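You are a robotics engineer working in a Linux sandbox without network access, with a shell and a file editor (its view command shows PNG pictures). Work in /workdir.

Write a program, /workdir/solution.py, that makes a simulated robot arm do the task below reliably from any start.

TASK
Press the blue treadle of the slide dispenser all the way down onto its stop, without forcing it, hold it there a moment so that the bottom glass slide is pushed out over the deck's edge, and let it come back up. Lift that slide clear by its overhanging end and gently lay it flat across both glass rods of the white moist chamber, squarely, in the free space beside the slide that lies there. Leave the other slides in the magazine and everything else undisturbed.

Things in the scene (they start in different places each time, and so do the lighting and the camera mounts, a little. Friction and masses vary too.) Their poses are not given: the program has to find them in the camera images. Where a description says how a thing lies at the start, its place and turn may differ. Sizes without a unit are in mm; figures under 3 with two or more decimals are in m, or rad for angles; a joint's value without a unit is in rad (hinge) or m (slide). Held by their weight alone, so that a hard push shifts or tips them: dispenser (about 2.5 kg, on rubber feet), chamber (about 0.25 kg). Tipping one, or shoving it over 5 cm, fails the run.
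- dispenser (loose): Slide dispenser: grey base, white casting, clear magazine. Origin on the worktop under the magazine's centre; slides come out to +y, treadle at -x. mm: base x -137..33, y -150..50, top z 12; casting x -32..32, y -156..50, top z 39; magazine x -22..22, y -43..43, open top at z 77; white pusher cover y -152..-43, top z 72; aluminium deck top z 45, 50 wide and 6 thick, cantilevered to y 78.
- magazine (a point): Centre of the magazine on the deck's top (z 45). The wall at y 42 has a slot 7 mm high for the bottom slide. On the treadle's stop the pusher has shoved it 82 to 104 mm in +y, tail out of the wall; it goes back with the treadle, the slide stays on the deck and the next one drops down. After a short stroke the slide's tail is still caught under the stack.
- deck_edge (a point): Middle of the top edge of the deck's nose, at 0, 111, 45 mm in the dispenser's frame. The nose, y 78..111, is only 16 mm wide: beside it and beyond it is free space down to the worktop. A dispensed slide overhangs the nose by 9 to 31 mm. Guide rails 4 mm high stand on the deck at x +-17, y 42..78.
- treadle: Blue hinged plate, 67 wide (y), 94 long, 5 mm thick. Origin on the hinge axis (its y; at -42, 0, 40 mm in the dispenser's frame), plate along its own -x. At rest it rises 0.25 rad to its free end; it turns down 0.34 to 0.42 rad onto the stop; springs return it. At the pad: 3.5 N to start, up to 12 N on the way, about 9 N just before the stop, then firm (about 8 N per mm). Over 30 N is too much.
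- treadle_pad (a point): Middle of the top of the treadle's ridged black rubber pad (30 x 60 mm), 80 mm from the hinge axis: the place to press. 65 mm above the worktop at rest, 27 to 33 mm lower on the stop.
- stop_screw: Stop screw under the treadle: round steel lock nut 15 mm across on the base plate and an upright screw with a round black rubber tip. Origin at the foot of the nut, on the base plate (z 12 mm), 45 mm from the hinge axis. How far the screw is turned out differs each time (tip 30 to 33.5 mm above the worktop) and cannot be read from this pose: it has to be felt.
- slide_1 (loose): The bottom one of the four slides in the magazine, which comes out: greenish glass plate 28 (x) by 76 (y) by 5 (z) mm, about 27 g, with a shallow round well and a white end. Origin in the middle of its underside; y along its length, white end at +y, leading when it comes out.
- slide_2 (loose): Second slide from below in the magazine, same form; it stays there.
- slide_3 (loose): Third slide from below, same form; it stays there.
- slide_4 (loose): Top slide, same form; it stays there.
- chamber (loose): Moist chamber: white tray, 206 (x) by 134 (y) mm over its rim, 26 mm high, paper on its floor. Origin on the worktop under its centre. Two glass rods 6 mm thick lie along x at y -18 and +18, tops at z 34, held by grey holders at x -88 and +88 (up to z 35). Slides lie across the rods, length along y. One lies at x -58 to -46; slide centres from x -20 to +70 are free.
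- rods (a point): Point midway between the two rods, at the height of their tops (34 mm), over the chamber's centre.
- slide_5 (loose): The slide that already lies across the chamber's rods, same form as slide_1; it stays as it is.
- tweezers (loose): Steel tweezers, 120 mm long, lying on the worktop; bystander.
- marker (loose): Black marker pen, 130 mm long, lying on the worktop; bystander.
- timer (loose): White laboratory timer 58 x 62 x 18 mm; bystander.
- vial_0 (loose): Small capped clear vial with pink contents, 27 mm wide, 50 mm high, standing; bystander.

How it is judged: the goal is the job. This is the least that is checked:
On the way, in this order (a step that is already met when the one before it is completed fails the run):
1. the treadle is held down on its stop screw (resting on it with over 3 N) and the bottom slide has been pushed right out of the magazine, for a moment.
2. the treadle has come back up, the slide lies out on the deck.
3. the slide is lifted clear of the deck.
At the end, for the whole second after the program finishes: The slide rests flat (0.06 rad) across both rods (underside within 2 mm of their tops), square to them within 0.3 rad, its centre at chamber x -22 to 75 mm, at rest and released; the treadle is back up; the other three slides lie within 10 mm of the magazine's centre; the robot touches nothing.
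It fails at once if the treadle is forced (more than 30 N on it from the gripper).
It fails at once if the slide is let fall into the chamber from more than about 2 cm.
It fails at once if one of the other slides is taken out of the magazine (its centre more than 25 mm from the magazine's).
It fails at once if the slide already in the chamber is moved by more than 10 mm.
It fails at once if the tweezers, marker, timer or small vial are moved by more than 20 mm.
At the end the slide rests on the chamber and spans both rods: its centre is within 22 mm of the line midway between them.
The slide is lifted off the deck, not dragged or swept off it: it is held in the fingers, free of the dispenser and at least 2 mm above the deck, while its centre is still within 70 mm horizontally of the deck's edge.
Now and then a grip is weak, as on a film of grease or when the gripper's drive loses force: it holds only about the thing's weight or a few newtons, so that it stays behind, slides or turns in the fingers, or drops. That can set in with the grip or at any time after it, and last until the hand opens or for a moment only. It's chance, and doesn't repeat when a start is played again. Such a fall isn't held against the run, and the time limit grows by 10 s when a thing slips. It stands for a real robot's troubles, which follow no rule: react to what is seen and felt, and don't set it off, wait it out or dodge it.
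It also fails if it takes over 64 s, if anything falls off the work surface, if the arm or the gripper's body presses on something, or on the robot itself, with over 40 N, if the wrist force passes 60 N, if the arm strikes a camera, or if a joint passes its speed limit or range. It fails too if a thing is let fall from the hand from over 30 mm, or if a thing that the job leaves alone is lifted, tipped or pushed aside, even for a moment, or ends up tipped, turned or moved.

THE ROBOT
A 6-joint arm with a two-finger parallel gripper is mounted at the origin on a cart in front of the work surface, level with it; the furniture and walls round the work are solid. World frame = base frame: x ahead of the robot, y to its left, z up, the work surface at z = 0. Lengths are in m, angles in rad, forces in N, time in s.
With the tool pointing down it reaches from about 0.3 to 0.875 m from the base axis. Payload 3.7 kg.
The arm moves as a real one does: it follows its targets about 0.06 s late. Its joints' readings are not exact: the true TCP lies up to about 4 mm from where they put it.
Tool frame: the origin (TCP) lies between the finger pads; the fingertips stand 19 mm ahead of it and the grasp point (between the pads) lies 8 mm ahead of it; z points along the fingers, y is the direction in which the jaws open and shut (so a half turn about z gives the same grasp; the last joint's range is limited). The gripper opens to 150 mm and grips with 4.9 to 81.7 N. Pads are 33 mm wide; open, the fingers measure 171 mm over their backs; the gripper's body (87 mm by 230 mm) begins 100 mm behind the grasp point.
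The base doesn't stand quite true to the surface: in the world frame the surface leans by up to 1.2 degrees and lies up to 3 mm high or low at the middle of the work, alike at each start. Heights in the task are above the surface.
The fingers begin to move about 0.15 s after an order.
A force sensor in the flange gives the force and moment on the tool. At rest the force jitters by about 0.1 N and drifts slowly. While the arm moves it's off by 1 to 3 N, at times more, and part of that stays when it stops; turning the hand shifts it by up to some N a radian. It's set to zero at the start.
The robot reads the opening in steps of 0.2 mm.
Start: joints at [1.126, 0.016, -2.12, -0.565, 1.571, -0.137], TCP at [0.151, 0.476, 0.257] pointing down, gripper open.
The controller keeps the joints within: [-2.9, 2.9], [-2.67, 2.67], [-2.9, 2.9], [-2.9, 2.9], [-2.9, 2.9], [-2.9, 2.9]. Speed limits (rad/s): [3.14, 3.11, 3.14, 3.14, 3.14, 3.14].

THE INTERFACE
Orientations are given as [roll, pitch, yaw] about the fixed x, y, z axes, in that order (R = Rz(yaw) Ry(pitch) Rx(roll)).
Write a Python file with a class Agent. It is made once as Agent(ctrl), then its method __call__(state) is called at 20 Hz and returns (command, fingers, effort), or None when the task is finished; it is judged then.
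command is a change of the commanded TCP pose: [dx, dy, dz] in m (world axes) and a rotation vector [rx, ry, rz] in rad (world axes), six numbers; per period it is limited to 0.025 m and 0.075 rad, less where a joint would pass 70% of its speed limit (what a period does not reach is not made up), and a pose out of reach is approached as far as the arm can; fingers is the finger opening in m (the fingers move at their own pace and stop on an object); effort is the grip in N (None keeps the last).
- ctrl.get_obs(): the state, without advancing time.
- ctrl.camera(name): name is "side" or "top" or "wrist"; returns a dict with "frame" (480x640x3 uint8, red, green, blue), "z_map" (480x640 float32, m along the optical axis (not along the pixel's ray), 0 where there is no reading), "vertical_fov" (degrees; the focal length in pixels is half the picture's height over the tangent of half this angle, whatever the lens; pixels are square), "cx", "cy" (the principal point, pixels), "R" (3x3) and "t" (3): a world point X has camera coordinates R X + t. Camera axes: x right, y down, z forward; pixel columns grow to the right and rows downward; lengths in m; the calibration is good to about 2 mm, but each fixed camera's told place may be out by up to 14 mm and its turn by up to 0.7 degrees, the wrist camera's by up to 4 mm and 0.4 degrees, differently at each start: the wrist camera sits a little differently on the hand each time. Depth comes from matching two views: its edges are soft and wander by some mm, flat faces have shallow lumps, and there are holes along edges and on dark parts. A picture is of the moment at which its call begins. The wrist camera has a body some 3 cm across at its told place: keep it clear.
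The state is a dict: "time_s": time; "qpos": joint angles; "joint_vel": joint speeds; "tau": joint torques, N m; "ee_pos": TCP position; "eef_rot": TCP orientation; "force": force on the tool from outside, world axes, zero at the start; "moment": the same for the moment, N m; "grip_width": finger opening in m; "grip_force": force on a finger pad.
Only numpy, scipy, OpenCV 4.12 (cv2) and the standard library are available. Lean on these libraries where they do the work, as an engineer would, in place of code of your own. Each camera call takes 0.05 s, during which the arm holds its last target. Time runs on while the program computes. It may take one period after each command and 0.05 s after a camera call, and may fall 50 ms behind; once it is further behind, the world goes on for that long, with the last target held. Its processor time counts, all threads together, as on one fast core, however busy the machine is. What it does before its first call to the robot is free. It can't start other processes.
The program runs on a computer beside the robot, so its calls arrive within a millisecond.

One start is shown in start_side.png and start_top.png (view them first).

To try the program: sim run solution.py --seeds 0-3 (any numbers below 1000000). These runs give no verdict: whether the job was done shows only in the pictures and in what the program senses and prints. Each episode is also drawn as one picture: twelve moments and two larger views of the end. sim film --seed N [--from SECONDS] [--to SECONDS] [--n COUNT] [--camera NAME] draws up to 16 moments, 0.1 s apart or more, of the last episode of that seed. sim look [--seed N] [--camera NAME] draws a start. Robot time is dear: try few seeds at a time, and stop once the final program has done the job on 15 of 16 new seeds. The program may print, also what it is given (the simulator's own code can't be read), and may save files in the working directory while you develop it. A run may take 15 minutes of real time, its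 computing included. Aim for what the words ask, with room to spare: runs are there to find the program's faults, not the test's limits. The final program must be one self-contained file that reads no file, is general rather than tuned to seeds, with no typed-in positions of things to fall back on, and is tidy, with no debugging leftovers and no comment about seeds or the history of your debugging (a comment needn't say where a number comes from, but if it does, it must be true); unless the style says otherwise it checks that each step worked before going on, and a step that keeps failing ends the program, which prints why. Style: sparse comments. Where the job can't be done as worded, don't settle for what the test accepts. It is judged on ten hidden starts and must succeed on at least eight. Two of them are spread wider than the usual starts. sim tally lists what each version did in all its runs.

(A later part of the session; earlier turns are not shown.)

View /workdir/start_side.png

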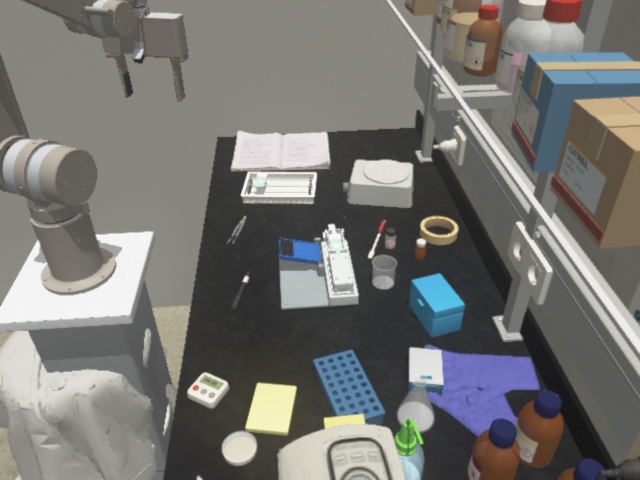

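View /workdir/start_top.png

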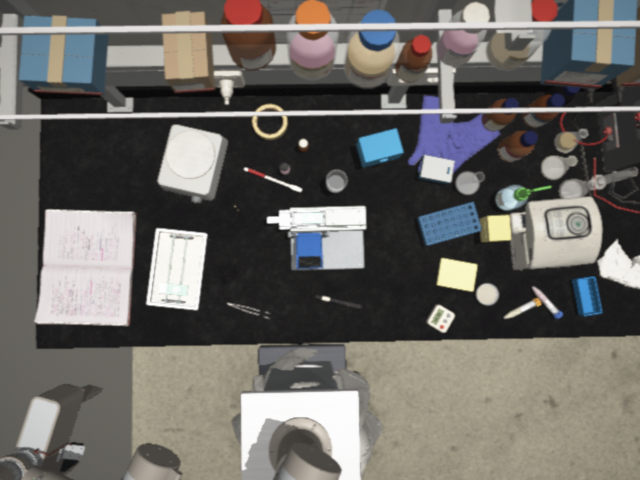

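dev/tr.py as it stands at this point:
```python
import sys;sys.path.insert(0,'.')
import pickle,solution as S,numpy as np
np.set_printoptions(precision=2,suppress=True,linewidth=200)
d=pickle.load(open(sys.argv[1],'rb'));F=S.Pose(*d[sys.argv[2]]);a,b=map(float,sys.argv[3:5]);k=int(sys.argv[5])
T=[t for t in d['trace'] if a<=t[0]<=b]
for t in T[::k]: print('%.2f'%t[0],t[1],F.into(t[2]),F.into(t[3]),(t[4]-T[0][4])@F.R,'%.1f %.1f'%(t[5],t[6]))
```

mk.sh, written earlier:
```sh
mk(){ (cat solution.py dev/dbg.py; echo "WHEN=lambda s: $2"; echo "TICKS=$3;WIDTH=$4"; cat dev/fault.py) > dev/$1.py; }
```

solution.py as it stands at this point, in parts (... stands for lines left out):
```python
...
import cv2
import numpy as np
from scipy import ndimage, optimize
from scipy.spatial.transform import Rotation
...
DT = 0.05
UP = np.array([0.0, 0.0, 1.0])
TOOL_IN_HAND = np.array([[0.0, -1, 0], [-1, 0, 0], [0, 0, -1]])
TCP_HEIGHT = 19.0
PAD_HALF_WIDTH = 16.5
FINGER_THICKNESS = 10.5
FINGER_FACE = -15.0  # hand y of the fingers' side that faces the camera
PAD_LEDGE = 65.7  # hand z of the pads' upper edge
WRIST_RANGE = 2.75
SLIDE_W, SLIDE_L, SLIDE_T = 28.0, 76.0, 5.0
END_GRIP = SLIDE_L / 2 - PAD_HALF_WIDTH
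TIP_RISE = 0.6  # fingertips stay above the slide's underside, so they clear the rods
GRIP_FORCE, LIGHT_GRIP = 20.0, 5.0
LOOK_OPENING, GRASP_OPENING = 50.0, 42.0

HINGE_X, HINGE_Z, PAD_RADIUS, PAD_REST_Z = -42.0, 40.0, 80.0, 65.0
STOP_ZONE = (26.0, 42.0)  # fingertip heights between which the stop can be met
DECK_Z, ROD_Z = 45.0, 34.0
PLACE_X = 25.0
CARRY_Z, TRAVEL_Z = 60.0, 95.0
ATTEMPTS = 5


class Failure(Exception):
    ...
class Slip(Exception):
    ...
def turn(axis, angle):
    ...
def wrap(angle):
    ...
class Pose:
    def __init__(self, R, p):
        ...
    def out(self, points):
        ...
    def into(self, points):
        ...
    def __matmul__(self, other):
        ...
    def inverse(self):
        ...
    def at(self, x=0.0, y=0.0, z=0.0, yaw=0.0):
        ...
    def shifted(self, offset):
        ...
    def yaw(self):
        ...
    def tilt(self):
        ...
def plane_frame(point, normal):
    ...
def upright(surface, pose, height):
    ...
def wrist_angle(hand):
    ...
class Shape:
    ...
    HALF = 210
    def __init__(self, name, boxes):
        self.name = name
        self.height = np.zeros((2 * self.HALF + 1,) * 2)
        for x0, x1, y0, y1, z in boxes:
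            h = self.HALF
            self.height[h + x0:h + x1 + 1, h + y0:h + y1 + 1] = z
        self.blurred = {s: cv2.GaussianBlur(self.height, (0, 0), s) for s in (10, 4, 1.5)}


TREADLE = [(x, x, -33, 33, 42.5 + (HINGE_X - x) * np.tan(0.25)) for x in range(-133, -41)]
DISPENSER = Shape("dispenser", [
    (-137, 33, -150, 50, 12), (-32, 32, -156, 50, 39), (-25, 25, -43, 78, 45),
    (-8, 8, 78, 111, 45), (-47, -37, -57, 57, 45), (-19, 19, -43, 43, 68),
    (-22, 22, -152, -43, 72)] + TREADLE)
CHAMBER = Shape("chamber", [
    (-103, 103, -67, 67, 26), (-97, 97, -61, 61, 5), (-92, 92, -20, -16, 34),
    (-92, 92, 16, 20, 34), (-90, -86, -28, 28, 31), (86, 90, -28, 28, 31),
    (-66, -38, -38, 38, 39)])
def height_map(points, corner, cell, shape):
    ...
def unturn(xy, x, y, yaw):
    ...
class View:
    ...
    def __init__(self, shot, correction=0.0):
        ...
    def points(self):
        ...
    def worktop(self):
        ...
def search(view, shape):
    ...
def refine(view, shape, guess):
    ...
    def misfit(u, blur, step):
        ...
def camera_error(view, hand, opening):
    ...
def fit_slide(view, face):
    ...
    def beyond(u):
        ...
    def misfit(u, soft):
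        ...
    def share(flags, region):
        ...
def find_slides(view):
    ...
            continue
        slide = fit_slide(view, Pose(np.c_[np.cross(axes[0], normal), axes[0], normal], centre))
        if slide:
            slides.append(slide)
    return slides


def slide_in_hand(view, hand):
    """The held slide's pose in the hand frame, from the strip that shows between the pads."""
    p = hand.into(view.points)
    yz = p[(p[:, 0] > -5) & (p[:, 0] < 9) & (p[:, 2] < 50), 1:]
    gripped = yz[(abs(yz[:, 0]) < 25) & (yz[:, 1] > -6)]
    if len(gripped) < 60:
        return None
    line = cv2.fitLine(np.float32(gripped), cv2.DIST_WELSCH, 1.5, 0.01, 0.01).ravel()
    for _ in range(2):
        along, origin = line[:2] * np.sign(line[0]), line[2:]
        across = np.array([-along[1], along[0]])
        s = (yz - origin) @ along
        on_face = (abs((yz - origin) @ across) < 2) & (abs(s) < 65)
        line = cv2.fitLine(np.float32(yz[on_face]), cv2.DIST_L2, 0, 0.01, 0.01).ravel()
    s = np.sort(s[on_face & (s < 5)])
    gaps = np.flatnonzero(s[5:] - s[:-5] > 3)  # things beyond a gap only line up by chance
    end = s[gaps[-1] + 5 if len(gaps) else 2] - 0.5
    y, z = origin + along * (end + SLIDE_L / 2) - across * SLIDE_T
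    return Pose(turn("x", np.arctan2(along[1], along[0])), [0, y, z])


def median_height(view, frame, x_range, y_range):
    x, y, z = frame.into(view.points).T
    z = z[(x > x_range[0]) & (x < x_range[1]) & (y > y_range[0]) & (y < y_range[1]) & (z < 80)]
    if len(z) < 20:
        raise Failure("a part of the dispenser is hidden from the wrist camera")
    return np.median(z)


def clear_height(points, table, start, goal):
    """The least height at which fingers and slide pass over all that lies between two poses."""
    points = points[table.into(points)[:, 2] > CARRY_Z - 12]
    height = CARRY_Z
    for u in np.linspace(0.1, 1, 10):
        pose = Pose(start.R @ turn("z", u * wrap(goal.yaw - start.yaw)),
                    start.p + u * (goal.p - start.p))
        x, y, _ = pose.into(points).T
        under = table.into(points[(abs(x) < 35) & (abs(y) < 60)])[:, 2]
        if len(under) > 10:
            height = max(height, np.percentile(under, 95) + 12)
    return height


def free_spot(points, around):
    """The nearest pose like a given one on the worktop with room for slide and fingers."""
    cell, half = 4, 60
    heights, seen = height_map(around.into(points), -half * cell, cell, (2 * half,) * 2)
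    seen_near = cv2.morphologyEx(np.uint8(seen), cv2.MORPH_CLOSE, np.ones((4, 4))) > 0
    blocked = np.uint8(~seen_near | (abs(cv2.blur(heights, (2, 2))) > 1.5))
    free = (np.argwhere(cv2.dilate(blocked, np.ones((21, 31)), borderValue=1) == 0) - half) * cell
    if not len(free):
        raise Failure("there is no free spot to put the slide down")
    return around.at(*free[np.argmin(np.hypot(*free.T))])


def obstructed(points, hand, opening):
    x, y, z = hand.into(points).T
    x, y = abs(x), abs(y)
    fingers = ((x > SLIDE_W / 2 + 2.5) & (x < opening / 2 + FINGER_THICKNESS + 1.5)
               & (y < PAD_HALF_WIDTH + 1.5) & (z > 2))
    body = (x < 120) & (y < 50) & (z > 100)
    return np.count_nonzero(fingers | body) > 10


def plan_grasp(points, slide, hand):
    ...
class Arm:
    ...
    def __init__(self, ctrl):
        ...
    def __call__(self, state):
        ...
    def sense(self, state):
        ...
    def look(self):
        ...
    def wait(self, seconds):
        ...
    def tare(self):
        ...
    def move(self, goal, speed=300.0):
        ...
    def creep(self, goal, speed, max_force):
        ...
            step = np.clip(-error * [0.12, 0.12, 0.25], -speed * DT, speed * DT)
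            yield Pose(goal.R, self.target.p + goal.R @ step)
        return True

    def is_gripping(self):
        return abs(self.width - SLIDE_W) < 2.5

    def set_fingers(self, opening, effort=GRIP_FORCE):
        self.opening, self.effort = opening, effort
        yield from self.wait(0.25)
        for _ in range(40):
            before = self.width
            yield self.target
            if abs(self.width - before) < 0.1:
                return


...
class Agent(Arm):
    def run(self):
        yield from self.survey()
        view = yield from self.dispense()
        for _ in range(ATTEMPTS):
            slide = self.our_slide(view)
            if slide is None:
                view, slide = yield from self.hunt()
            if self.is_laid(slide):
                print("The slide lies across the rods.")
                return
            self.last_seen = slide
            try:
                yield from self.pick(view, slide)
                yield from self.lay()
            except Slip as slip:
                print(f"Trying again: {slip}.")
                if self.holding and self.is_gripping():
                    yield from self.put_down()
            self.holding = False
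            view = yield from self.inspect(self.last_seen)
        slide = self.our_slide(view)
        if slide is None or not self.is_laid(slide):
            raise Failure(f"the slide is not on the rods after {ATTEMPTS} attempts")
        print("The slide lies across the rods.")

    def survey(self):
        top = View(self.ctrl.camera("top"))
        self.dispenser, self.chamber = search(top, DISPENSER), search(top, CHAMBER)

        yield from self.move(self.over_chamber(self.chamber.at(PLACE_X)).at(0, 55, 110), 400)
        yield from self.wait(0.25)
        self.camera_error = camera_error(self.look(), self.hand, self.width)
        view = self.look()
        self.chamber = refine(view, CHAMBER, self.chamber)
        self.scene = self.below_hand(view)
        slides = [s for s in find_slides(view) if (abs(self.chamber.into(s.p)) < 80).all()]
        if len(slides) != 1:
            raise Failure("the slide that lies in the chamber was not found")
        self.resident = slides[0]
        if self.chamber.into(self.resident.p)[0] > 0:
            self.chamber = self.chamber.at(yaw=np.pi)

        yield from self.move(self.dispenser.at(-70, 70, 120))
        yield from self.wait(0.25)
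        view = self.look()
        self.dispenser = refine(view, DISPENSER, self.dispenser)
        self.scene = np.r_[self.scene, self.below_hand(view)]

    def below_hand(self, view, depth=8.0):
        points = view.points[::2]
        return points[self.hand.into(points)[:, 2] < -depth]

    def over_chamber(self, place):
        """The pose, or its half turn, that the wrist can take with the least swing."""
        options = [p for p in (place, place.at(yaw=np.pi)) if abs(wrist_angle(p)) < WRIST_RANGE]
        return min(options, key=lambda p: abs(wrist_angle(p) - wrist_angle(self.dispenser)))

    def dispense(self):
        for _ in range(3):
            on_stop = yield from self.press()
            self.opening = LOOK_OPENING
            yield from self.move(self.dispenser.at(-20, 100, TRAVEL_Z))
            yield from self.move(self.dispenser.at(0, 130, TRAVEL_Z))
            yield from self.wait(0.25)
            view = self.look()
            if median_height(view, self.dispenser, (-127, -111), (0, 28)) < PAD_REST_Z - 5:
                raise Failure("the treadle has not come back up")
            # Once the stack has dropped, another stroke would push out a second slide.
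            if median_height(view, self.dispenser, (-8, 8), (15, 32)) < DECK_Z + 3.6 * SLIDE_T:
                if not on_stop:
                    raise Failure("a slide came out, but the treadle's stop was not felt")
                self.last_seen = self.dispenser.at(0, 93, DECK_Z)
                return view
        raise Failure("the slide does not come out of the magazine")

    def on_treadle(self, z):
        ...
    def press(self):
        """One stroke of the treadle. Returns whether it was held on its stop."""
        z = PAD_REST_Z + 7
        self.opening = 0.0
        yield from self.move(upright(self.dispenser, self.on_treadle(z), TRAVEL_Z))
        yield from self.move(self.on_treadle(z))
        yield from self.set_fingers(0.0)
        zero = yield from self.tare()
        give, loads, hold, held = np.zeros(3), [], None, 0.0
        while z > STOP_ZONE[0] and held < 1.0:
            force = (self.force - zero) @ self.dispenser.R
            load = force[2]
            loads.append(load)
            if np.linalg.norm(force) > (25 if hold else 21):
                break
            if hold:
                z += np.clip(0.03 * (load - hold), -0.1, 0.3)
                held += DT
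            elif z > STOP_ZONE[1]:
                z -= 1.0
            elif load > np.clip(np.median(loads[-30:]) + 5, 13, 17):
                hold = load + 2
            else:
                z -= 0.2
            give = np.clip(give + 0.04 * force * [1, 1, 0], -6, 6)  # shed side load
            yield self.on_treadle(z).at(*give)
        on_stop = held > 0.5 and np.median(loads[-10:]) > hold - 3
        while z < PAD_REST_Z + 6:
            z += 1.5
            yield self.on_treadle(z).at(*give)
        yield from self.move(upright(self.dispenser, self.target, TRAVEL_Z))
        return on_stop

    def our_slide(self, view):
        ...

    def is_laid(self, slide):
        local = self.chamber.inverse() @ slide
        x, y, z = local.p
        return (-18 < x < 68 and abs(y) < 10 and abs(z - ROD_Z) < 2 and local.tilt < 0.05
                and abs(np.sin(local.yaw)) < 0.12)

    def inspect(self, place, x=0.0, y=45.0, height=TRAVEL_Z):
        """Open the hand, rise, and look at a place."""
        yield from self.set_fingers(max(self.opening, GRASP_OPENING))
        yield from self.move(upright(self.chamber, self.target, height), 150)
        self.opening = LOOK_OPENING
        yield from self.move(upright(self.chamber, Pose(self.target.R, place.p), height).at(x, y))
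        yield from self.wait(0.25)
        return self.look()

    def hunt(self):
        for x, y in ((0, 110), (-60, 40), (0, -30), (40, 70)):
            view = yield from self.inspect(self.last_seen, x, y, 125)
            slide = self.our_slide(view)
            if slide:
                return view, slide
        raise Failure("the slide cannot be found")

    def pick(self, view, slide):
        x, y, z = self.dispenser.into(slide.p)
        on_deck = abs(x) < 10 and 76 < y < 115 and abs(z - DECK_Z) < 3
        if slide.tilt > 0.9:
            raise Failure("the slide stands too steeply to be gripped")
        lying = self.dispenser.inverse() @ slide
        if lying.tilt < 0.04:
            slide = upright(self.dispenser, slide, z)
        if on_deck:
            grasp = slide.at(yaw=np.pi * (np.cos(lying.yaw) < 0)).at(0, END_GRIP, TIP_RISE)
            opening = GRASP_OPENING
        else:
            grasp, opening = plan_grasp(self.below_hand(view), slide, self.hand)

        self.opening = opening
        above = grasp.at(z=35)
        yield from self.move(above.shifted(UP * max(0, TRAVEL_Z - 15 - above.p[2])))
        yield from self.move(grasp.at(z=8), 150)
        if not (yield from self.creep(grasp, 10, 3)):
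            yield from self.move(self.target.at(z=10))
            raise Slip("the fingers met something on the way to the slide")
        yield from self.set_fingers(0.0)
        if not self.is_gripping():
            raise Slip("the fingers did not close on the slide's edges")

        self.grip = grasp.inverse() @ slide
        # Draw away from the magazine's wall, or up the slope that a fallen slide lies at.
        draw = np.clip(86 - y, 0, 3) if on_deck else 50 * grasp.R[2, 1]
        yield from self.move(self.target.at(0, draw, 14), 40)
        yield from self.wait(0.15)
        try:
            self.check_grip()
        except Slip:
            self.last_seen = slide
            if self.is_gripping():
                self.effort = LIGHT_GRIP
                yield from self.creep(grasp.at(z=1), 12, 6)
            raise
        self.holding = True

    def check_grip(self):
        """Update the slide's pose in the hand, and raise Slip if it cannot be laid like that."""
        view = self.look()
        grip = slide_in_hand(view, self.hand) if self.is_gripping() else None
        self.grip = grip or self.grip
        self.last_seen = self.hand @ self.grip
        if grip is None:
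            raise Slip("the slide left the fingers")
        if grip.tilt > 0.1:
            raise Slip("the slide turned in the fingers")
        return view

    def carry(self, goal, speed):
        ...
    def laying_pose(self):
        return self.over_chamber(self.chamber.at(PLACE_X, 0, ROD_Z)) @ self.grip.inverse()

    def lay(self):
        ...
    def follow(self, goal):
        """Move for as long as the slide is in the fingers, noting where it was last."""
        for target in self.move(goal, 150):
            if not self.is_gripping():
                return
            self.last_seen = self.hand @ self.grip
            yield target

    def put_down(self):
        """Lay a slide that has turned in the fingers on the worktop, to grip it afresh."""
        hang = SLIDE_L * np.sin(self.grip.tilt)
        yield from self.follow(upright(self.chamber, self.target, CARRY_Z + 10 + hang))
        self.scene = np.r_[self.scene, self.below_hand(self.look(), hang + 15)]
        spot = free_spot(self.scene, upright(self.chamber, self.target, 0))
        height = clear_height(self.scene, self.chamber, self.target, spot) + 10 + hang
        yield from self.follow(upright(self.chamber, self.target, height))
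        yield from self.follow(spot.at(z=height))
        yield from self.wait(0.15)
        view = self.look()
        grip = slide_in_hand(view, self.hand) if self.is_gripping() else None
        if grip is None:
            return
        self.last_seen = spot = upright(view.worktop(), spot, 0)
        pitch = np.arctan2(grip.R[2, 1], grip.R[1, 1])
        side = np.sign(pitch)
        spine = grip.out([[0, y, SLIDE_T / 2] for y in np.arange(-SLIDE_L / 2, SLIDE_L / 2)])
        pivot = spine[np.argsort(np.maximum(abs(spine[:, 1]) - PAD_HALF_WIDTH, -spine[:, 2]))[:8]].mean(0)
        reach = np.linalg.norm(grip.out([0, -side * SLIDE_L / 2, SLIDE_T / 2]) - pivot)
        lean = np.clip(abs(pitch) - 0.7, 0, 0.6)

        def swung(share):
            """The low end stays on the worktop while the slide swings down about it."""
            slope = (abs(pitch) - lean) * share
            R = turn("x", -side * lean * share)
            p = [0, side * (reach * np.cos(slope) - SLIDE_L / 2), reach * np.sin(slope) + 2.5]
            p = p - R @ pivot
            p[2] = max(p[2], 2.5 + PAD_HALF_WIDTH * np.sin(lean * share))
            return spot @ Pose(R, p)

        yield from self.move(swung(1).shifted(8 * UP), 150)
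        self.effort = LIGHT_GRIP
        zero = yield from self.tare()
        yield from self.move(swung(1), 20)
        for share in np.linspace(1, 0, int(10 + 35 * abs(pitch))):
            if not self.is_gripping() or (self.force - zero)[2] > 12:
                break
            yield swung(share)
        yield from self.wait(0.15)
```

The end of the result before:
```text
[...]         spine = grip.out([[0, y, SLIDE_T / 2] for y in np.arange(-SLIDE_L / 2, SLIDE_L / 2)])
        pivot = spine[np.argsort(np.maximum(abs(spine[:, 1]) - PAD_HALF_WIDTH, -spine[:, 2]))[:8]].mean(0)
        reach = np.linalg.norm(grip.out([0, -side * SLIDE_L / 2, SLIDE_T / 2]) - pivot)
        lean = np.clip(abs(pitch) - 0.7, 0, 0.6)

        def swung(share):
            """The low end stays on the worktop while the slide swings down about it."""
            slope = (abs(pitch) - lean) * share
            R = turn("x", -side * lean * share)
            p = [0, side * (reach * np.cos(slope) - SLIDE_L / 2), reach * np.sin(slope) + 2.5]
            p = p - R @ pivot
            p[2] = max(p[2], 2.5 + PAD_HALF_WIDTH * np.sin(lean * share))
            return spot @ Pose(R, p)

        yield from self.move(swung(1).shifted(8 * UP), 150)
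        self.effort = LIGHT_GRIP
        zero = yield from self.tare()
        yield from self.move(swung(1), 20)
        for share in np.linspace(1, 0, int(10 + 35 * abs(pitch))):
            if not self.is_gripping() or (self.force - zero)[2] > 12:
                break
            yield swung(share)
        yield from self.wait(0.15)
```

```bash
cd /workdir; python3 - <<'E'
s=open('solution.py').read()
def rep(a,b):
    global s
    assert s.count(a)==1,a
    s=s.replace(a,b)
def between(a,b,new):
    global s
    i=s.index(a);j=s.index(b,i) if b else len(s)
    s=s[:i]+new+s[j:]
rep("DECK_Z, ROD_Z","HOLD_FORCE, HOLD_TIME = 17.0, 0.8\nDECK_Z, ROD_Z")
between("        give, loads, hold, held","        while z < PAD_REST_Z + 6",'''        give, held = np.zeros(3), 0.0
        for _ in range(round(10 / DT)):
            force = (self.force - zero) @ self.dispenser.R
            limit = 21 if z > STOP_ZONE[1] else 25
            if held >= HOLD_TIME or z < STOP_ZONE[0] or np.linalg.norm(force) > limit:
                break
            if z > STOP_ZONE[1]:
                z -= 1.0
            else:
                z += np.clip(0.04 * (force[2] - HOLD_FORCE), -0.2, 0.3)
                held += DT * (force[2] > HOLD_FORCE - 2)
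            give = np.clip(give + 0.04 * force * [1, 1, 0], -6, 6)  # shed side load
            yield self.on_treadle(z).at(*give)
''')
rep("        return on_stop\n","        return held >= HOLD_TIME\n")
between("        for _ in range(ATTEMPTS):","    def survey",'''        for attempts_left in range(ATTEMPTS, -1, -1):
            slide = self.our_slide(view)
            if slide is None:
                view, slide = yield from self.hunt()
            if self.is_laid(slide):
                print("The slide lies across the rods.")
                return
            if not attempts_left:
                raise Failure(f"the slide is not on the rods after {ATTEMPTS} attempts")
            self.last_seen = slide
            try:
                yield from self.pick(view, slide)
                yield from self.lay()
            except Slip as slip:
                print(f"Trying again: {slip}.")
                if self.holding:
                    yield from self.put_down()
            self.holding = False
            yield from self.set_fingers(self.grasp_opening)
            view = yield from self.inspect(0, 45, TRAVEL_Z)

''')
rep("""        yield from self.move(self.over_chamber(self.chamber.at(PLACE_X)).at(0, 55, 110), 400)
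""","""        lookout = self.chamber.at(PLACE_X, yaw=self.heading_over_chamber()).at(0, 70, 110)
        yield from self.move(lookout, 400)
""")
rep("""            self.chamber = self.chamber.at(yaw=np.pi)
""","""            self.chamber = self.chamber.at(yaw=np.pi)
        self.laying_heading = self.heading_over_chamber()
""")
between("    def over_chamber","    def dispense",'''    def heading_over_chamber(self):
        """No turn or a half turn, whichever the wrist can take with the least swing."""
        angles = {yaw: wrist_angle(self.chamber.at(yaw=yaw)) for yaw in (0.0, np.pi)}
        allowed = [yaw for yaw, angle in angles.items() if abs(angle) < WRIST_RANGE]
        return min(allowed, key=lambda yaw: abs(angles[yaw] - wrist_angle(self.dispenser)))

''')
rep("self.over_chamber(self.chamber.at(PLACE_X, 0, ROD_Z)) @","self.chamber.at(PLACE_X, 0, ROD_Z, self.laying_heading) @")
between("    def inspect","        yield from self.wait(0.25)\n        return self.look()",'''    def inspect(self, x, y, height):
        """Rise, and look at where the slide was last from an offset in the hand frame."""
        yield from self.move(upright(self.chamber, self.target, height), 150)
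        self.opening = LOOK_OPENING
        over = upright(self.chamber, Pose(self.target.R, self.last_seen.p), height)
        yield from self.move(over.at(x, y))
''')
rep("self.inspect(self.last_seen, x, y, 125)","self.inspect(x, y, 125)")
rep("        self.opening = opening\n        above","        self.opening = self.grasp_opening = opening\n        above")
rep("""            if self.is_gripping():
                self.effort = LIGHT_GRIP
                yield from self.creep(grasp""","""            if not self.is_empty():
                self.effort = LIGHT_GRIP
                yield from self.creep(grasp""")
rep("""    def set_fingers(self, opening, effort=GRIP_FORCE):
        self.opening, self.effort = opening, effort""","""    def is_empty(self):
        return self.width < 3

    def set_fingers(self, opening):
        self.opening, self.effort = opening, GRIP_FORCE""")
between("        view = self.look()\n        grip = slide_in_hand(view, self.hand) if self.is_gripping() else None\n        self.grip = grip or","    def carry",'''        view = self.look()
        self.last_seen = self.hand @ self.grip
        if not self.is_gripping():
            raise Slip("the slide left the fingers")
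        self.grip = slide_in_hand(view, self.hand)
        if self.grip.tilt > 0.1:
            raise Slip("the slide turned in the fingers")
        return view

''')
between("def slide_in_hand","def median_height",'''def slide_in_hand(view, hand):
    """The held slide's pose in the hand frame, from the strip that shows between the pads.

    A slide whose face does not show is taken to hang straight down.
    """
    hanging = Pose(turn("x", np.pi / 2), [0, -10, 3 - SLIDE_L / 2])
    p = hand.into(view.points)
    yz = p[(p[:, 0] > -5) & (p[:, 0] < 9) & (p[:, 2] < 50), 1:]
    on_face = (abs(yz[:, 0]) < 25) & (yz[:, 1] > -6)
    for method in (cv2.DIST_WELSCH, cv2.DIST_L2):
        if on_face.sum() < 60:
            return hanging
        line = cv2.fitLine(np.float32(yz[on_face]), method, 1.5, 0.01, 0.01).ravel()
        along, origin = line[:2] * np.sign(line[0]), line[2:]
        across = np.array([-along[1], along[0]])
        s = (yz - origin) @ along
        on_face = (abs((yz - origin) @ across) < 2) & (abs(s) < 65)
    s = np.sort(s[on_face])
    gaps = np.flatnonzero(s[5:] - s[:-5] > 3)  # things beyond a gap only line up by chance
    run = max(np.split(s, gaps + 3), key=len)
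    if len(run) < 60 or np.ptp(run) < SLIDE_L / 2:
        return hanging
    y, z = origin + along * (run[2] - 0.5 + SLIDE_L / 2) - across * SLIDE_T
    return Pose(turn("x", np.arctan2(along[1], along[0])), [0, y, z])


''')
rep("""    points = points[table.into(points)[:, 2] > CARRY_Z - 12]
""","""    points = points[table.into(points)[:, 2] > CARRY_Z - 12]
    start, goal = upright(table, start, CARRY_Z), upright(table, goal, CARRY_Z)
""")
rep('''            if not self.is_gripping():
                return
            self.last_seen = self.hand @ self.grip
            yield target''','''            if self.is_empty():
                return
            self.last_seen = self.hand @ self.grip
            yield target''')
between("    def put_down",None,'''    def put_down(self):
        """If a slipped slide is still in the fingers, lay it on the worktop to grip it afresh."""
        yield from self.wait(0.3)
        if self.is_empty():
            return
        self.grip = slide_in_hand(self.look(), self.hand)
        hang = SLIDE_L * np.sin(self.grip.tilt) + 10
        yield from self.follow(upright(self.chamber, self.target, CARRY_Z + hang))
        if self.is_empty():
            return
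        self.scene = np.r_[self.scene, self.below_hand(self.look(), hang + 5)]
        spot = free_spot(self.scene, upright(self.chamber, self.target, 0))
        height = clear_height(self.scene, self.chamber, self.target, spot) + hang
        yield from self.follow(upright(self.chamber, self.target, height))
        yield from self.follow(spot.at(z=height))
        yield from self.wait(0.15)
        if self.is_empty():
            return

        view = self.look()
        self.last_seen = spot = upright(view.worktop(), spot, 0)
        path = [spot @ pose for pose in swing_down(slide_in_hand(view, self.hand))]
        yield from self.move(path[0].shifted(8 * UP), 150)
        self.effort = LIGHT_GRIP
        zero = yield from self.tare()
        for target in [*self.move(path[0], 20), *path]:
            if self.is_empty() or (self.force - zero)[2] > 12:
                break
            yield target
        yield from self.wait(0.15)
''')
rep("def obstructed",'''def swing_down(grip):
    """Hand poses over a spot that lay a tilted slide flat by swinging it about its low end."""
    pitch = np.arctan2(grip.R[2, 1], grip.R[1, 1])
    side, pitch = np.sign(pitch), abs(pitch)
    spine = grip.out([[0, y, SLIDE_T / 2] for y in np.arange(-SLIDE_L / 2, SLIDE_L / 2)])
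    off_pads = np.maximum(abs(spine[:, 1]) - PAD_HALF_WIDTH, -spine[:, 2])
    pivot = spine[np.argsort(off_pads)[:8]].mean(0)
    reach = np.linalg.norm(spine[0 if side > 0 else -1] - pivot)
    lean = np.clip(pitch - 0.7, 0, 0.6)  # a steep slide would jam on its end
    path = []
    for share in np.linspace(1, 0, int(10 + 35 * pitch)):
        slope = (pitch - lean) * share
        R = turn("x", -side * lean * share)
        p = [0, side * (reach * np.cos(slope) - SLIDE_L / 2), reach * np.sin(slope) + SLIDE_T / 2]
        p = p - R @ pivot
        p[2] = max(p[2], 2.5 + PAD_HALF_WIDTH * np.sin(lean * share))
        path.append(Pose(R, p))
    return path


def obstructed''')
rep("def clear_height","# ---------------------------------------------------------------- planning\n\ndef clear_height")
open('solution.py','w').write(s)
E
. dev/mk.sh
(cat solution.py dev/dbg.py; echo TH=1.0; cat dev/turned.py) > dev/f3.py
mk f1 "s.dispenser.into(s.hand.p)[1]>160" 2 0.031; echo "WRIST_RANGE=1.8" >> dev/f1.py
sim run dev/f3.py --seeds 2; sim run dev/f1.py --seeds 3
```

```text
seed 2: ran (31.2 s, 0.35 s of it while the program computed)
  peaks (forces smoothed over 0.04 s; joint_speed as a share of its limit): {'wrist_N': 16.11, 'joint_speed': 0.33}
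  printed:
    Traceback (most recent call last):
      File "/workdir/dev/f3.py", line 782, in __call__
        try: r=super().__call__(st)
               ~~~~~~~~~~~~~~~~^^^^
      File "/workdir/dev/f3.py", line 434, in __call__
        target = next(self.job)
      File "/workdir/dev/f3.py", line 537, in run
        yield from self.set_fingers(self.grasp_opening)
                                    ^^^^^^^^^^^^^^^^^^
    AttributeError: 'Agent' object has no attribute 'grasp_opening'
    /workdir/data/r_59159.pkl
    0.0 survey
    6.8 dispense
      press True zmin 37.1 [-0.7   0.09 16.34] max|F| 16.5 lat 7.3 pre [ 8.78  8.77  8.69  9.1   9.5  12.17 14.84 15.45 15.75 16.53]
      slide in D [-0.94 87.65 46.12] yaw -3.139 tilt 0.005
    15.7 pick
    true [ -0.   -19.4  -14.39] 1.0
      23.6 grip [  0.   -17.12 -14.56] 1.007 w 27.8
    Trying again: the slide turned in the fingers.
    23.6 put_down
    29.9 
    camerr [-1.68  1.8  -1.25] q6max 2.4222867425118038
seed 2 drawn, picture: /workdir/pics/film_29_2.png
1 run
seed 3: ran (33.96 s, 0.76 s of it while the program computed)
  peaks (forces smoothed over 0.04 s; joint_speed as a share of its limit): {'wrist_N': 16.39, 'joint_speed': 0.37}
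  printed:
    /workdir/data/r_28055.pkl
    0.0 survey
    6.2 dispense
      press True zmin 36.5 [-1.25  0.23 16.44] max|F| 16.5 lat 6.3 pre [ 8.81  8.74  8.71  8.79  9.95 13.1  14.78 15.38 16.12 15.78]
      slide in D [-0.46 89.48 45.61] yaw -0.005 tilt 0.006
    15.2 pick
      18.2 grip [  0.   -20.97  -0.63] 0.008 w 27.6
    18.2 lay
      FAULT at 20.1167 [  8.62 163.61  63.54] [  46.78 -139.83   63.88]
      20.4 grip [  0.   -20.45  -0.59] 0.007 w 30.6
    Trying again: the slide left the fingers.
    20.4 put_down
    20.7 set_fingers
    21.4 inspect
      slide in D [ 29.33 174.61  -0.  ] yaw 1.220 tilt 0.008
      slide in C [  62.9  -122.36    0.45] yaw 1.560 tilt 0.007
    22.4 pick
      25.9 grip [  0.   -22.04  -0.59] 0.011 w 27.6
    25.9 lay
      lay [25.24  0.23 38.17] tip 38.48 [ 0.   -0.17 -0.18 -0.15  0.03 -0.36 -0.94 -0.7  -0.02  0.02  0.59  1.25  1.95  2.81  3.16]
    30.9 set_fingers
    31.4 inspect
      resident moved 0.2
      slide in C [24.57  0.18 34.46] yaw -0.002 tilt 0.007
    The slide lies across the rods.
    32.5 
    camerr [-1.14 -1.24  1.07] q6max 1.6171942933049273
seed 3 drawn, picture: /workdir/pics/film_30_3.png
1 run
```

```bash
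cd /workdir; python3 dev/tr.py data/r_28055.pkl C 29.2 31.5 1 | cut -c1-150; sim film --seed 3 --from 30.2 --to 31.7 --n 12 --camera wrist
```

```text
29.20 lay/lay/wait [ 25.1  -20.94  60.72] [ 25.03 -21.48  59.97] [0. 0. 0.] 27.6 20.0
29.25 lay/lay/wait [ 25.09 -20.95  60.7 ] [ 25.03 -21.48  59.97] [0.03 0.37 0.14] 27.6 20.0
29.30 lay/lay/carry [ 25.09 -20.95  60.69] [ 25.03 -21.49  59.37] [0.23 0.17 0.32] 27.6 20.0
29.40 lay/lay/carry [ 25.08 -20.98  60.58] [ 25.03 -21.5   57.75] [0.08 0.34 0.85] 27.6 20.0
29.45 lay/lay/carry [ 25.04 -21.02  60.04] [ 25.02 -21.51  55.41] [0.17 0.23 0.52] 27.6 20.0
29.50 lay/lay/carry [ 25.51 -20.6   59.2 ] [ 25.02 -21.53  52.64] [0.13 0.15 0.61] 27.6 20.0
29.55 lay/lay/carry [ 25.68 -20.07  57.32] [ 25.01 -21.55  49.72] [0.05 0.07 0.91] 27.6 20.0
29.65 lay/lay/carry [ 24.44 -20.75  51.95] [ 25.01 -21.56  46.94] [ 0.04  0.06 -0.57] 27.6 20.0
29.70 lay/lay/carry [ 24.73 -20.56  50.24] [ 25.   -21.58  44.6 ] [0.5  0.45 0.73] 27.6 20.0
29.75 lay/lay/carry [ 25.   -20.5   47.88] [ 25.   -21.59  42.99] [1.05 0.62 0.4 ] 27.6 20.0
29.80 lay/lay/carry [ 24.86 -20.77  45.12] [ 25.   -21.59  42.38] [-0.01  0.52  0.12] 27.6 20.0
29.90 lay/lay/wait [ 24.29 -21.52  41.88] [ 25.   -21.59  42.38] [0.61 0.01 0.05] 27.6 20.0
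29.95 lay/lay/wait [ 24.6  -21.35  42.05] [ 25.   -21.59  42.38] [0.69 0.35 0.87] 27.6 20.0
30.00 lay/lay/creep/tare [ 24.76 -21.25  42.2 ] [ 25.   -21.59  42.38] [0.65 0.14 0.77] 27.6 20.0
30.10 lay/lay/creep/tare [ 24.76 -21.26  42.19] [ 25.   -21.59  42.38] [0.32 0.26 0.32] 27.3 20.1
30.15 lay/lay/creep/tare [ 24.77 -21.25  42.19] [ 25.   -21.59  42.38] [0.2  0.3  0.45] 27.1 20.0
30.20 lay/lay/creep [ 24.77 -21.27  42.18] [ 25.03 -21.62  41.98] [0.38 0.11 0.55] 27.1 20.0
30.25 lay/lay/creep [ 24.82 -21.23  42.23] [ 25.05 -21.66  41.58] [0.07 0.23 0.39] 27.1 20.0
30.30 lay/lay/creep [ 25.18 -20.98  42.56] [ 25.03 -21.73  41.18] [ 0.24 -0.07  0.37] 27.1 20.0
30.35 lay/lay/creep [ 25.53 -20.89  42.82] [ 24.96 -21.81  40.78] [ 0.42 -0.08  0.4 ] 27.1 20.0
30.40 lay/lay/creep [ 25.68 -20.87  42.9 ] [ 24.88 -21.9   40.38] [0.37 0.08 0.58] 27.1 20.0
30.45 lay/lay/creep [ 25.64 -20.92  42.64] [ 24.81 -21.97  39.98] [ 0.77 -0.08  0.19] 27.1 20.0
30.50 lay/lay/creep [ 25.48 -21.08  42.12] [ 24.75 -22.03  39.58] [ 0.15  0.1  -0.39] 27.1 20.0
30.55 lay/lay/creep [ 25.28 -21.23  41.49] [ 24.71 -22.07  39.18] [ 0.58 -0.27 -0.15] 27.1 20.0
30.60 lay/lay/creep [ 25.08 -21.38  40.82] [ 24.71 -22.09  38.78] [ 0.11 -0.02  0.53] 27.1 20.0
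30.65 lay/lay/creep [ 24.96 -21.46  40.23] [ 24.71 -22.1   38.38] [0.23 0.22 0.57] 27.1 20.0
30.70 lay/lay/creep [ 24.92 -21.51  39.7 ] [ 24.72 -22.1   37.98] [0.29 0.4  1.15] 27.1 20.0
30.75 lay/lay/creep [ 24.98 -21.44  39.33] [ 24.72 -22.11  37.58] [0.33 0.23 1.8 ] 27.1 20.0
30.80 lay/lay/creep [ 25.06 -21.38  39.01] [ 24.72 -22.13  37.18] [-0.1   0.39  2.51] 27.1 20.0
30.85 lay/lay/creep [ 25.16 -21.32  38.72] [ 24.72 -22.13  37.58] [-0.24 -0.17  3.36] 27.1 20.0
30.90 set_fingers/wait [ 25.24 -21.29  38.48] [ 24.72 -22.13  37.58] [0.11 0.11 3.71] 27.1 20.0
30.95 set_fingers/wait [ 25.22 -21.29  38.47] [ 24.72 -22.13  37.58] [0.07 0.37 3.83] 27.3 20.0
31.00 set_fingers/wait [ 25.22 -21.29  38.45] [ 24.72 -22.13  37.58] [0.12 0.13 3.71] 27.3 20.0
31.05 set_fingers/wait [ 25.21 -21.28  38.46] [ 24.72 -22.13  37.58] [-0.01  0.11  3.87] 27.3 20.0
31.10 set_fingers/wait [ 25.07 -21.4   38.33] [ 24.72 -22.13  37.58] [0.24 0.36 1.1 ] 31.0 0.0
31.15 set_fingers [ 24.91 -21.52  38.18] [ 24.72 -22.13  37.58] [0.53 0.44 1.07] 37.5 0.0
31.20 set_fingers [ 24.82 -21.59  38.1 ] [ 24.72 -22.13  37.58] [0.47 0.63 1.25] 40.4 0.0
31.25 set_fingers [ 24.75 -21.63  38.04] [ 24.72 -22.13  37.58] [0.2  0.39 0.93] 41.4 0.0
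31.30 set_fingers [ 24.71 -21.66  38.  ] [ 24.72 -22.13  37.58] [0.46 0.39 1.02] 41.9 0.0
31.35 inspect/move [ 24.69 -21.67  37.96] [ 24.72 -22.13  38.71] [0.23 0.16 0.69] 41.9 0.0
31.40 inspect/move [ 24.54 -21.75  37.87] [ 24.72 -22.13  41.83] [0.39 0.78 1.19] 41.9 0.0
31.45 inspect/move [ 23.93 -22.21  37.86] [ 24.72 -22.13  46.55] [1.01 0.37 0.05] 42.1 0.0
31.50 inspect/move [ 23.1  -22.9   39.41] [ 24.72 -22.13  52.47] [ 0.19  0.97 -0.82] 42.1 0.0
picture: /workdir/pics/part_3_3.png
```

```bash
cd /workdir; python3 - <<'E'
s=open('solution.py').read()
def rep(a,b):
    global s
    assert s.count(a)==1,a
    s=s.replace(a,b)
rep("        self.holding = False\n        self.job","        self.grasp_opening = GRASP_OPENING\n        self.holding = False\n        self.job")
rep("STOP_ZONE = (26.0, 42.0)  # fingertip heights between which the stop can be met","STOP_ZONE = (26.0, 42.0)  # fingertip heights between which the stop is felt for")
rep("""        if grip.tilt""","""        if grip.tilt""") if 0 else None
rep("""        for x0, x1, y0, y1, z in boxes:
            h = self.HALF
""","""        h = self.HALF
        for x0, x1, y0, y1, z in boxes:
""")
rep("    heights, seen = height_map(around","    heights, seen = height_map(around")
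open('solution.py','w').write(s)
E
awk 'length>100' solution.py; sed -n '1,/^# -* motion/p' solution.py | sed -n '95,420p'; sim run solution.py --seeds 100-105
```

```text

def wrist_angle(hand):
    """Roughly the last joint's angle for a hand that points down."""
    return wrap(np.arctan2(hand.p[1], hand.p[0]) - hand.yaw + np.pi / 2)


# ---------------------------------------------------------------- perception

class Shape:
    """An object's height above the worktop, on a 1 mm grid round its origin."""
    HALF = 210

    def __init__(self, name, boxes):
        self.name = name
        self.height = np.zeros((2 * self.HALF + 1,) * 2)
        h = self.HALF
        for x0, x1, y0, y1, z in boxes:
            self.height[h + x0:h + x1 + 1, h + y0:h + y1 + 1] = z
        self.blurred = {s: cv2.GaussianBlur(self.height, (0, 0), s) for s in (10, 4, 1.5)}


TREADLE = [(x, x, -33, 33, 42.5 + (HINGE_X - x) * np.tan(0.25)) for x in range(-133, -41)]
DISPENSER = Shape("dispenser", [
    (-137, 33, -150, 50, 12), (-32, 32, -156, 50, 39), (-25, 25, -43, 78, 45),
    (-8, 8, 78, 111, 45), (-47, -37, -57, 57, 45), (-19, 19, -43, 43, 68),
    (-22, 22, -152, -43, 72)] + TREADLE)
CHAMBER = Shape("chamber", [
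    (-103, 103, -67, 67, 26), (-97, 97, -61, 61, 5), (-92, 92, -20, -16, 34),
    (-92, 92, 16, 20, 34), (-90, -86, -28, 28, 31), (86, 90, -28, 28, 31),
    (-66, -38, -38, 38, 39)])


def height_map(points, corner, cell, shape):
    """Mean height per cell, and which cells were seen."""
    ij = np.floor((points[:, :2] - corner) / cell).astype(int)
    inside = (ij >= 0).all(1) & (ij < shape).all(1)
    index = np.ravel_multi_index(ij[inside].T, shape)
    count = np.bincount(index, minlength=np.prod(shape))
    total = np.bincount(index, points[inside, 2], np.prod(shape))
    return (total / np.maximum(count, 1)).reshape(shape), count.reshape(shape) > 0


def unturn(xy, x, y, yaw):
    c, s = np.cos(yaw), np.sin(yaw)
    return (xy - [x, y]) @ np.array([[c, -s], [s, c]])


class View:
    """One depth picture as points in the world."""

    def __init__(self, shot, correction=0.0):
        self.brightness = shot["frame"].max(2)
        self.depth = shot["z_map"] * np.float32(1000)
        self.focal = self.depth.shape[0] / 2 / np.tan(np.radians(shot["vertical_fov"]) / 2)
        R = np.asarray(shot["R"])
        self.eye = -1000 * np.asarray(shot["t"]) @ R + correction
        v, u = np.indices(self.depth.shape)
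        rays = np.stack([(u - shot["cx"]) / self.focal, (v - shot["cy"]) / self.focal,
                         np.ones(u.shape)], -1)
        self.xyz = (rays * self.depth[..., None]) @ R + self.eye
        self.seen = self.depth > 0
        far = cv2.dilate(self.depth, None)
        near = cv2.erode(np.where(self.seen, self.depth, far), None)
        self.solid = self.seen & (far - near < 0.03 * self.depth)  # not smeared over an edge

    @property
    def points(self):
        return self.xyz[self.solid]

    def worktop(self):
        p, light = self.xyz[::4, ::4], self.brightness[::4, ::4]
        reach = np.hypot(p[..., 0], p[..., 1])
        low = self.solid[::4, ::4] & (abs(p[..., 2]) < 35) & (reach > 300) & (reach < 875)
        if low.sum() < 500:
            raise Failure("the worktop is not in view")
        p = p[low & (light <= np.percentile(light[low], 45))]
        A = np.c_[p[:, :2], np.ones(len(p))]
        inlier = np.ones(len(p), bool)
        for tolerance in (12, 6, 4, 3, 3):
            a, b, c = fit = np.linalg.lstsq(A[inlier], p[inlier, 2], rcond=None)[0]
            inlier = abs(A @ fit - p[:, 2]) < tolerance
        return plane_frame([0, 0, c], [-a, -b, 1])


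def search(view, shape):
    """Rough pose of a shape anywhere in front of the robot, at any heading."""
    cell, corner = 5, np.array([150, -650])
    table = view.worktop()
    p = table.into(view.xyz[view.seen])
    scene = height_map(p[(p[:, 2] > -15) & (p[:, 2] < 200)], corner, cell, (170, 260))[0]
    scene = cv2.GaussianBlur(scene.astype(np.float32), (0, 0), 0.8)
    model = np.float32(shape.blurred[4][::cell, ::cell])
    mask = cv2.dilate(np.float32(shape.height[::cell, ::cell] > 0), np.ones((5, 5)))
    r = shape.HALF // cell
    matches = []
    for degrees in range(-180, 180, 4):
        M = cv2.getRotationMatrix2D((r, r), degrees, 1)
        m = cv2.warpAffine(mask, M, mask.shape, flags=cv2.INTER_NEAREST)
        cost = cv2.matchTemplate(scene, cv2.warpAffine(model, M, model.shape),
                                 cv2.TM_SQDIFF, mask=m)
        least, _, (j, i), _ = cv2.minMaxLoc(cost)
        matches.append((least / m.sum(), degrees, i, j))
    cost, degrees, i, j = min(matches)
    if cost > 14 ** 2:
        raise Failure(f"the {shape.name} was not found")
    x, y = corner + (np.array([i, j]) + r + 0.5) * cell
    return table.at(x, y, 0, np.radians(degrees))


def refine(view, shape, guess):
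    """Fit a shape to a close view, starting from a rough pose."""
    start = upright(view.worktop(), guess, 0)
    p = start.into(view.points)
    p = p[(p[:, 2] > -6) & (p[:, 2] < shape.height.max() + 6)]
    near = cv2.dilate(np.uint8(shape.height[1::2, 1::2] > 0), np.ones((31, 31))) > 0
    scene, seen = height_map(p, -shape.HALF, 2, near.shape)
    xy, z = np.argwhere(seen & near) * 2.0 + 1 - shape.HALF, scene[seen & near]
    if len(z) < 2000:
        raise Failure(f"the {shape.name} is not in the wrist camera's view")

    def misfit(u, blur, step):
        q = unturn(xy[::step], u[0], u[1], u[2] / 100) + shape.HALF
        return ndimage.map_coordinates(shape.blurred[blur], q.T, order=1) - z[::step]

    u = np.zeros(3)
    for blur, step, scale in ((10, 7, 30), (4, 3, 12), (1.5, 1, 5)):
        u = optimize.least_squares(misfit, u, args=(blur, step), loss="cauchy", f_scale=scale,
                                   max_nfev=15, xtol=1e-3, ftol=1e-5).x
    if np.mean(abs(misfit(u, 1.5, 1)) < 6) < 0.6:
        raise Failure(f"the close view does not match the {shape.name}")
    return start.at(u[0], u[1], 0, u[2] / 100)


def camera_error(view, hand, opening):
    """Where the wrist camera sees the fingers less where they are, in the hand frame."""
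    x, y, z = hand.into(view.xyz[view.seen]).T
    along_pads = (z > 14) & (z < 54)
    faces = [x[along_pads & (abs(y) < 9) & (abs(x - s * opening / 2) < 7)] for s in (-1, 1)]
    if min(map(len, faces)) < 20:
        raise Failure("the wrist camera does not see the fingers")
    dx = np.mean([np.median(f) for f in faces])
    behind = abs(x - dx) - opening / 2
    side = along_pads & (behind > 4) & (behind < 7) & (abs(y - FINGER_FACE) < 8)
    dy = np.median(y[side]) - FINGER_FACE
    ledge = (behind > 0.8) & (behind < 2) & (abs(y - dy) < 9) & (abs(z - PAD_LEDGE) < 7)
    error = np.array([dx, dy, np.median(z[ledge]) - PAD_LEDGE])
    if not np.linalg.norm(error) < 9:
        raise Failure("the wrist camera could not be calibrated on the fingers")
    return error


def fit_slide(view, face):
    """Fit a slide's outline to a flat face. Gives the slide's pose, or None if it is no slide."""
    half = np.array([SLIDE_W, SLIDE_L]) / 2
    p = face.into(view.xyz[::2, ::2][view.seen[::2, ::2]])
    eye = face.into(view.eye)
    p = p[p[:, 2] < eye[2] - 1]
    xy = eye[:2] + (p[:, :2] - eye[:2]) * (eye[2] / (eye[2] - p[:, 2:]))
    near = (abs(xy) < half + [10, 25]).all(1)
    xy, z = xy[near], p[near, 2]
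    hidden, level = z > 2, np.clip(1.5 + z / 2, 0, 1)

    def beyond(u):
        return abs(unturn(xy, u[0], u[1], u[2] / 40)) - half

    def misfit(u, soft):
        return (0.5 - 0.5 * np.tanh(beyond(u).max(1) / soft) - level) * ~hidden

    u = np.zeros(3)
    for soft in (4.0, 1.0):
        u = optimize.least_squares(misfit, u, args=(soft,), max_nfev=20, xtol=1e-3).x

    def share(flags, region):
        return flags[region].mean() if region.any() else 0.0

    local, outside = unturn(xy, u[0], u[1], u[2] / 40), beyond(u)
    inner = outside.max(1) < -2
    on_face, below = abs(z) < 1.8, z < -2.5
    ends, drops = [], []
    for axis, sign in ((0, -1), (0, 1), (1, -1), (1, 1)):
        edge = (local[:, axis] * sign > 0) & (outside[:, 1 - axis] < 0)
        drops.append(share(below, edge & (outside[:, axis] > 2) & (outside[:, axis] < 7)))
        ends.append(share(on_face | hidden, edge & inner & (outside[:, axis] > -6)))
    if (share(on_face, inner) < 0.8 or min(ends) < 0.7
            or min(drops[:2]) < 0.45 or max(drops[2:]) < 0.7):
        return None
    return face.at(u[0], u[1], -SLIDE_T, u[2] / 40)


def find_slides(view):
    """Poses of the slides in a close view, wherever they lie."""
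    weight = cv2.GaussianBlur(np.float32(view.seen), (0, 0), 2)
    depth = cv2.GaussianBlur(view.depth, (0, 0), 2) / np.maximum(weight, 1e-3)
    ridge = cv2.morphologyEx(cv2.Laplacian(depth, cv2.CV_32F), cv2.MORPH_GRADIENT, None)
    flat = np.uint8((ridge < 0.22) & (weight > 0.6))
    flat = cv2.morphologyEx(flat, cv2.MORPH_OPEN, np.ones((5, 5)))
    count, labels, stats, _ = cv2.connectedComponentsWithStats(flat, connectivity=4)
    slides = []
    for label in range(1, count):
        if not 250 < stats[label, cv2.CC_STAT_AREA] < 12000:
            continue
        p = view.xyz[(labels == label) & view.seen]
        centre = p.mean(0)
        _, spread, axes = np.linalg.svd(p - centre, full_matrices=False)
        length, width, _ = spread * np.sqrt(12 / len(p))
        normal = axes[2] * np.sign(axes[2, 2])
        if not (35 < length < SLIDE_L + 8 and 10 < width < SLIDE_W + 5 and normal[2] > 0.4):
            continue
        slide = fit_slide(view, Pose(np.c_[np.cross(axes[0], normal), axes[0], normal], centre))
        if slide:
            slides.append(slide)
    return slides


def slide_in_hand(view, hand):
    """The held slide's pose in the hand frame, from the strip that shows between the pads.

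    A slide whose face does not show is taken to hang straight down.
    """
    hanging = Pose(turn("x", np.pi / 2), [0, -10, 3 - SLIDE_L / 2])
    p = hand.into(view.points)
    yz = p[(p[:, 0] > -5) & (p[:, 0] < 9) & (p[:, 2] < 50), 1:]
    on_face = (abs(yz[:, 0]) < 25) & (yz[:, 1] > -6)
    for method in (cv2.DIST_WELSCH, cv2.DIST_L2):
        if on_face.sum() < 60:
            return hanging
        line = cv2.fitLine(np.float32(yz[on_face]), method, 1.5, 0.01, 0.01).ravel()
        along, origin = line[:2] * np.sign(line[0]), line[2:]
        across = np.array([-along[1], along[0]])
        s = (yz - origin) @ along
        on_face = (abs((yz - origin) @ across) < 2) & (abs(s) < 65)
    s = np.sort(s[on_face])
    gaps = np.flatnonzero(s[5:] - s[:-5] > 3)  # things beyond a gap only line up by chance
    run = max(np.split(s, gaps + 3), key=len)
    if len(run) < 60 or np.ptp(run) < SLIDE_L / 2:
        return hanging
    y, z = origin + along * (run[2] - 0.5 + SLIDE_L / 2) - across * SLIDE_T
    return Pose(turn("x", np.arctan2(along[1], along[0])), [0, y, z])


def median_height(view, frame, x_range, y_range):
    x, y, z = frame.into(view.points).T
    z = z[(x > x_range[0]) & (x < x_range[1]) & (y > y_range[0]) & (y < y_range[1]) & (z < 80)]
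    if len(z) < 20:
        raise Failure("a part of the dispenser is hidden from the wrist camera")
    return np.median(z)


# ---------------------------------------------------------------- planning

def clear_height(points, table, start, goal):
    """The least height at which fingers and slide pass over all that lies between two poses."""
    points = points[table.into(points)[:, 2] > CARRY_Z - 12]
    start, goal = upright(table, start, CARRY_Z), upright(table, goal, CARRY_Z)
    height = CARRY_Z
    for u in np.linspace(0.1, 1, 10):
        pose = Pose(start.R @ turn("z", u * wrap(goal.yaw - start.yaw)),
                    start.p + u * (goal.p - start.p))
        x, y, _ = pose.into(points).T
        under = table.into(points[(abs(x) < 35) & (abs(y) < 60)])[:, 2]
        if len(under) > 10:
            height = max(height, np.percentile(under, 95) + 12)
    return height


def free_spot(points, around):
    """The nearest pose like a given one on the worktop with room for slide and fingers."""
    cell, half = 4, 60
    heights, seen = height_map(around.into(points), -half * cell, cell, (2 * half,) * 2)
    seen_near = cv2.morphologyEx(np.uint8(seen), cv2.MORPH_CLOSE, np.ones((4, 4))) > 0
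    blocked = np.uint8(~seen_near | (abs(cv2.blur(heights, (2, 2))) > 1.5))
    free = (np.argwhere(cv2.dilate(blocked, np.ones((21, 31)), borderValue=1) == 0) - half) * cell
    if not len(free):
        raise Failure("there is no free spot to put the slide down")
    return around.at(*free[np.argmin(np.hypot(*free.T))])


def swing_down(grip):
    """Hand poses over a spot that lay a tilted slide flat by swinging it about its low end."""
    pitch = np.arctan2(grip.R[2, 1], grip.R[1, 1])
    side, pitch = np.sign(pitch), abs(pitch)
    spine = grip.out([[0, y, SLIDE_T / 2] for y in np.arange(-SLIDE_L / 2, SLIDE_L / 2)])
    off_pads = np.maximum(abs(spine[:, 1]) - PAD_HALF_WIDTH, -spine[:, 2])
    pivot = spine[np.argsort(off_pads)[:8]].mean(0)
    reach = np.linalg.norm(spine[0 if side > 0 else -1] - pivot)
    lean = np.clip(pitch - 0.7, 0, 0.6)  # a steep slide would jam on its end
    path = []
    for share in np.linspace(1, 0, int(10 + 35 * pitch)):
        slope = (pitch - lean) * share
        R = turn("x", -side * lean * share)
        p = [0, side * (reach * np.cos(slope) - SLIDE_L / 2), reach * np.sin(slope) + SLIDE_T / 2]
        p = p - R @ pivot
        p[2] = max(p[2], 2.5 + PAD_HALF_WIDTH * np.sin(lean * share))
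        path.append(Pose(R, p))
    return path


def obstructed(points, hand, opening):
    x, y, z = hand.into(points).T
    x, y = abs(x), abs(y)
    fingers = ((x > SLIDE_W / 2 + 2.5) & (x < opening / 2 + FINGER_THICKNESS + 1.5)
               & (y < PAD_HALF_WIDTH + 1.5) & (z > 2))
    body = (x < 120) & (y < 50) & (z > 100)
    return np.count_nonzero(fingers | body) > 10


def plan_grasp(points, slide, hand):
    """A hand pose and opening for a loose slide: by an end if there is room, turning little."""
    options = []
    for yaw in (0, np.pi):
        for offset in (END_GRIP, END_GRIP / 2, 0, -END_GRIP / 2, -END_GRIP):
            grasp = slide.at(yaw=yaw).at(0, offset, TIP_RISE)
            swing = abs(wrist_angle(grasp) - wrist_angle(hand))
            cost = swing + abs(offset - END_GRIP) / 40 - (grasp.p[2] - slide.p[2]) / 5
            if abs(wrist_angle(grasp)) < WRIST_RANGE:
                options += [(cost, grasp, GRASP_OPENING), (cost + 1, grasp, SLIDE_W + 6)]
    for _, grasp, opening in sorted(options, key=lambda o: o[0]):
        if not obstructed(points, grasp, opening):
            return grasp, opening
    raise Failure("there is no room for the fingers beside the slide")


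# ---------------------------------------------------------------- motion
seed 100: ran (28.48 s, 0.58 s of it while the program computed)
  peaks (forces smoothed over 0.04 s; joint_speed as a share of its limit): {'wrist_N': 16.29, 'joint_speed': 0.33}
  printed:
    The slide lies across the rods.
seed 101: ran (27.27 s, 0.68 s of it while the program computed)
  peaks (forces smoothed over 0.04 s; joint_speed as a share of its limit): {'wrist_N': 15.81, 'joint_speed': 0.3}
  printed:
    The slide lies across the rods.
seed 102: ran (27.37 s, 0.57 s of it while the program computed)
  peaks (forces smoothed over 0.04 s; joint_speed as a share of its limit): {'wrist_N': 15.85, 'joint_speed': 0.31}
  printed:
    The slide lies across the rods.
seed 103: ran (32.12 s, 0.62 s of it while the program computed)
  peaks (forces smoothed over 0.04 s; joint_speed as a share of its limit): {'wrist_N': 15.86, 'joint_speed': 0.32}
  printed:
    Trying again: the slide left the fingers.
    The slide lies across the rods.
seed 104: ran (27.34 s, 0.34 s of it while the program computed)
  peaks (forces smoothed over 0.04 s; joint_speed as a share of its limit): {'wrist_N': 16.13, 'joint_speed': 0.32}
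  printed:
    The slide lies across the rods.
seed 105: ran (25.86 s, 0.41 s of it while the program computed)
  peaks (forces smoothed over 0.04 s; joint_speed as a share of its limit): {'wrist_N': 15.87, 'joint_speed': 0.31}
  printed:
    The slide lies across the rods.
seed 100 drawn, picture: /workdir/pics/film_36_100.png
seed 101 drawn, picture: /workdir/pics/film_36_101.png
seed 102 drawn, picture: /workdir/pics/film_36_102.png
seed 103 drawn, picture: /workdir/pics/film_36_103.png
seed 104 drawn, picture: /workdir/pics/film_36_104.png
seed 105 drawn, picture: /workdir/pics/film_36_105.png
6 run
```

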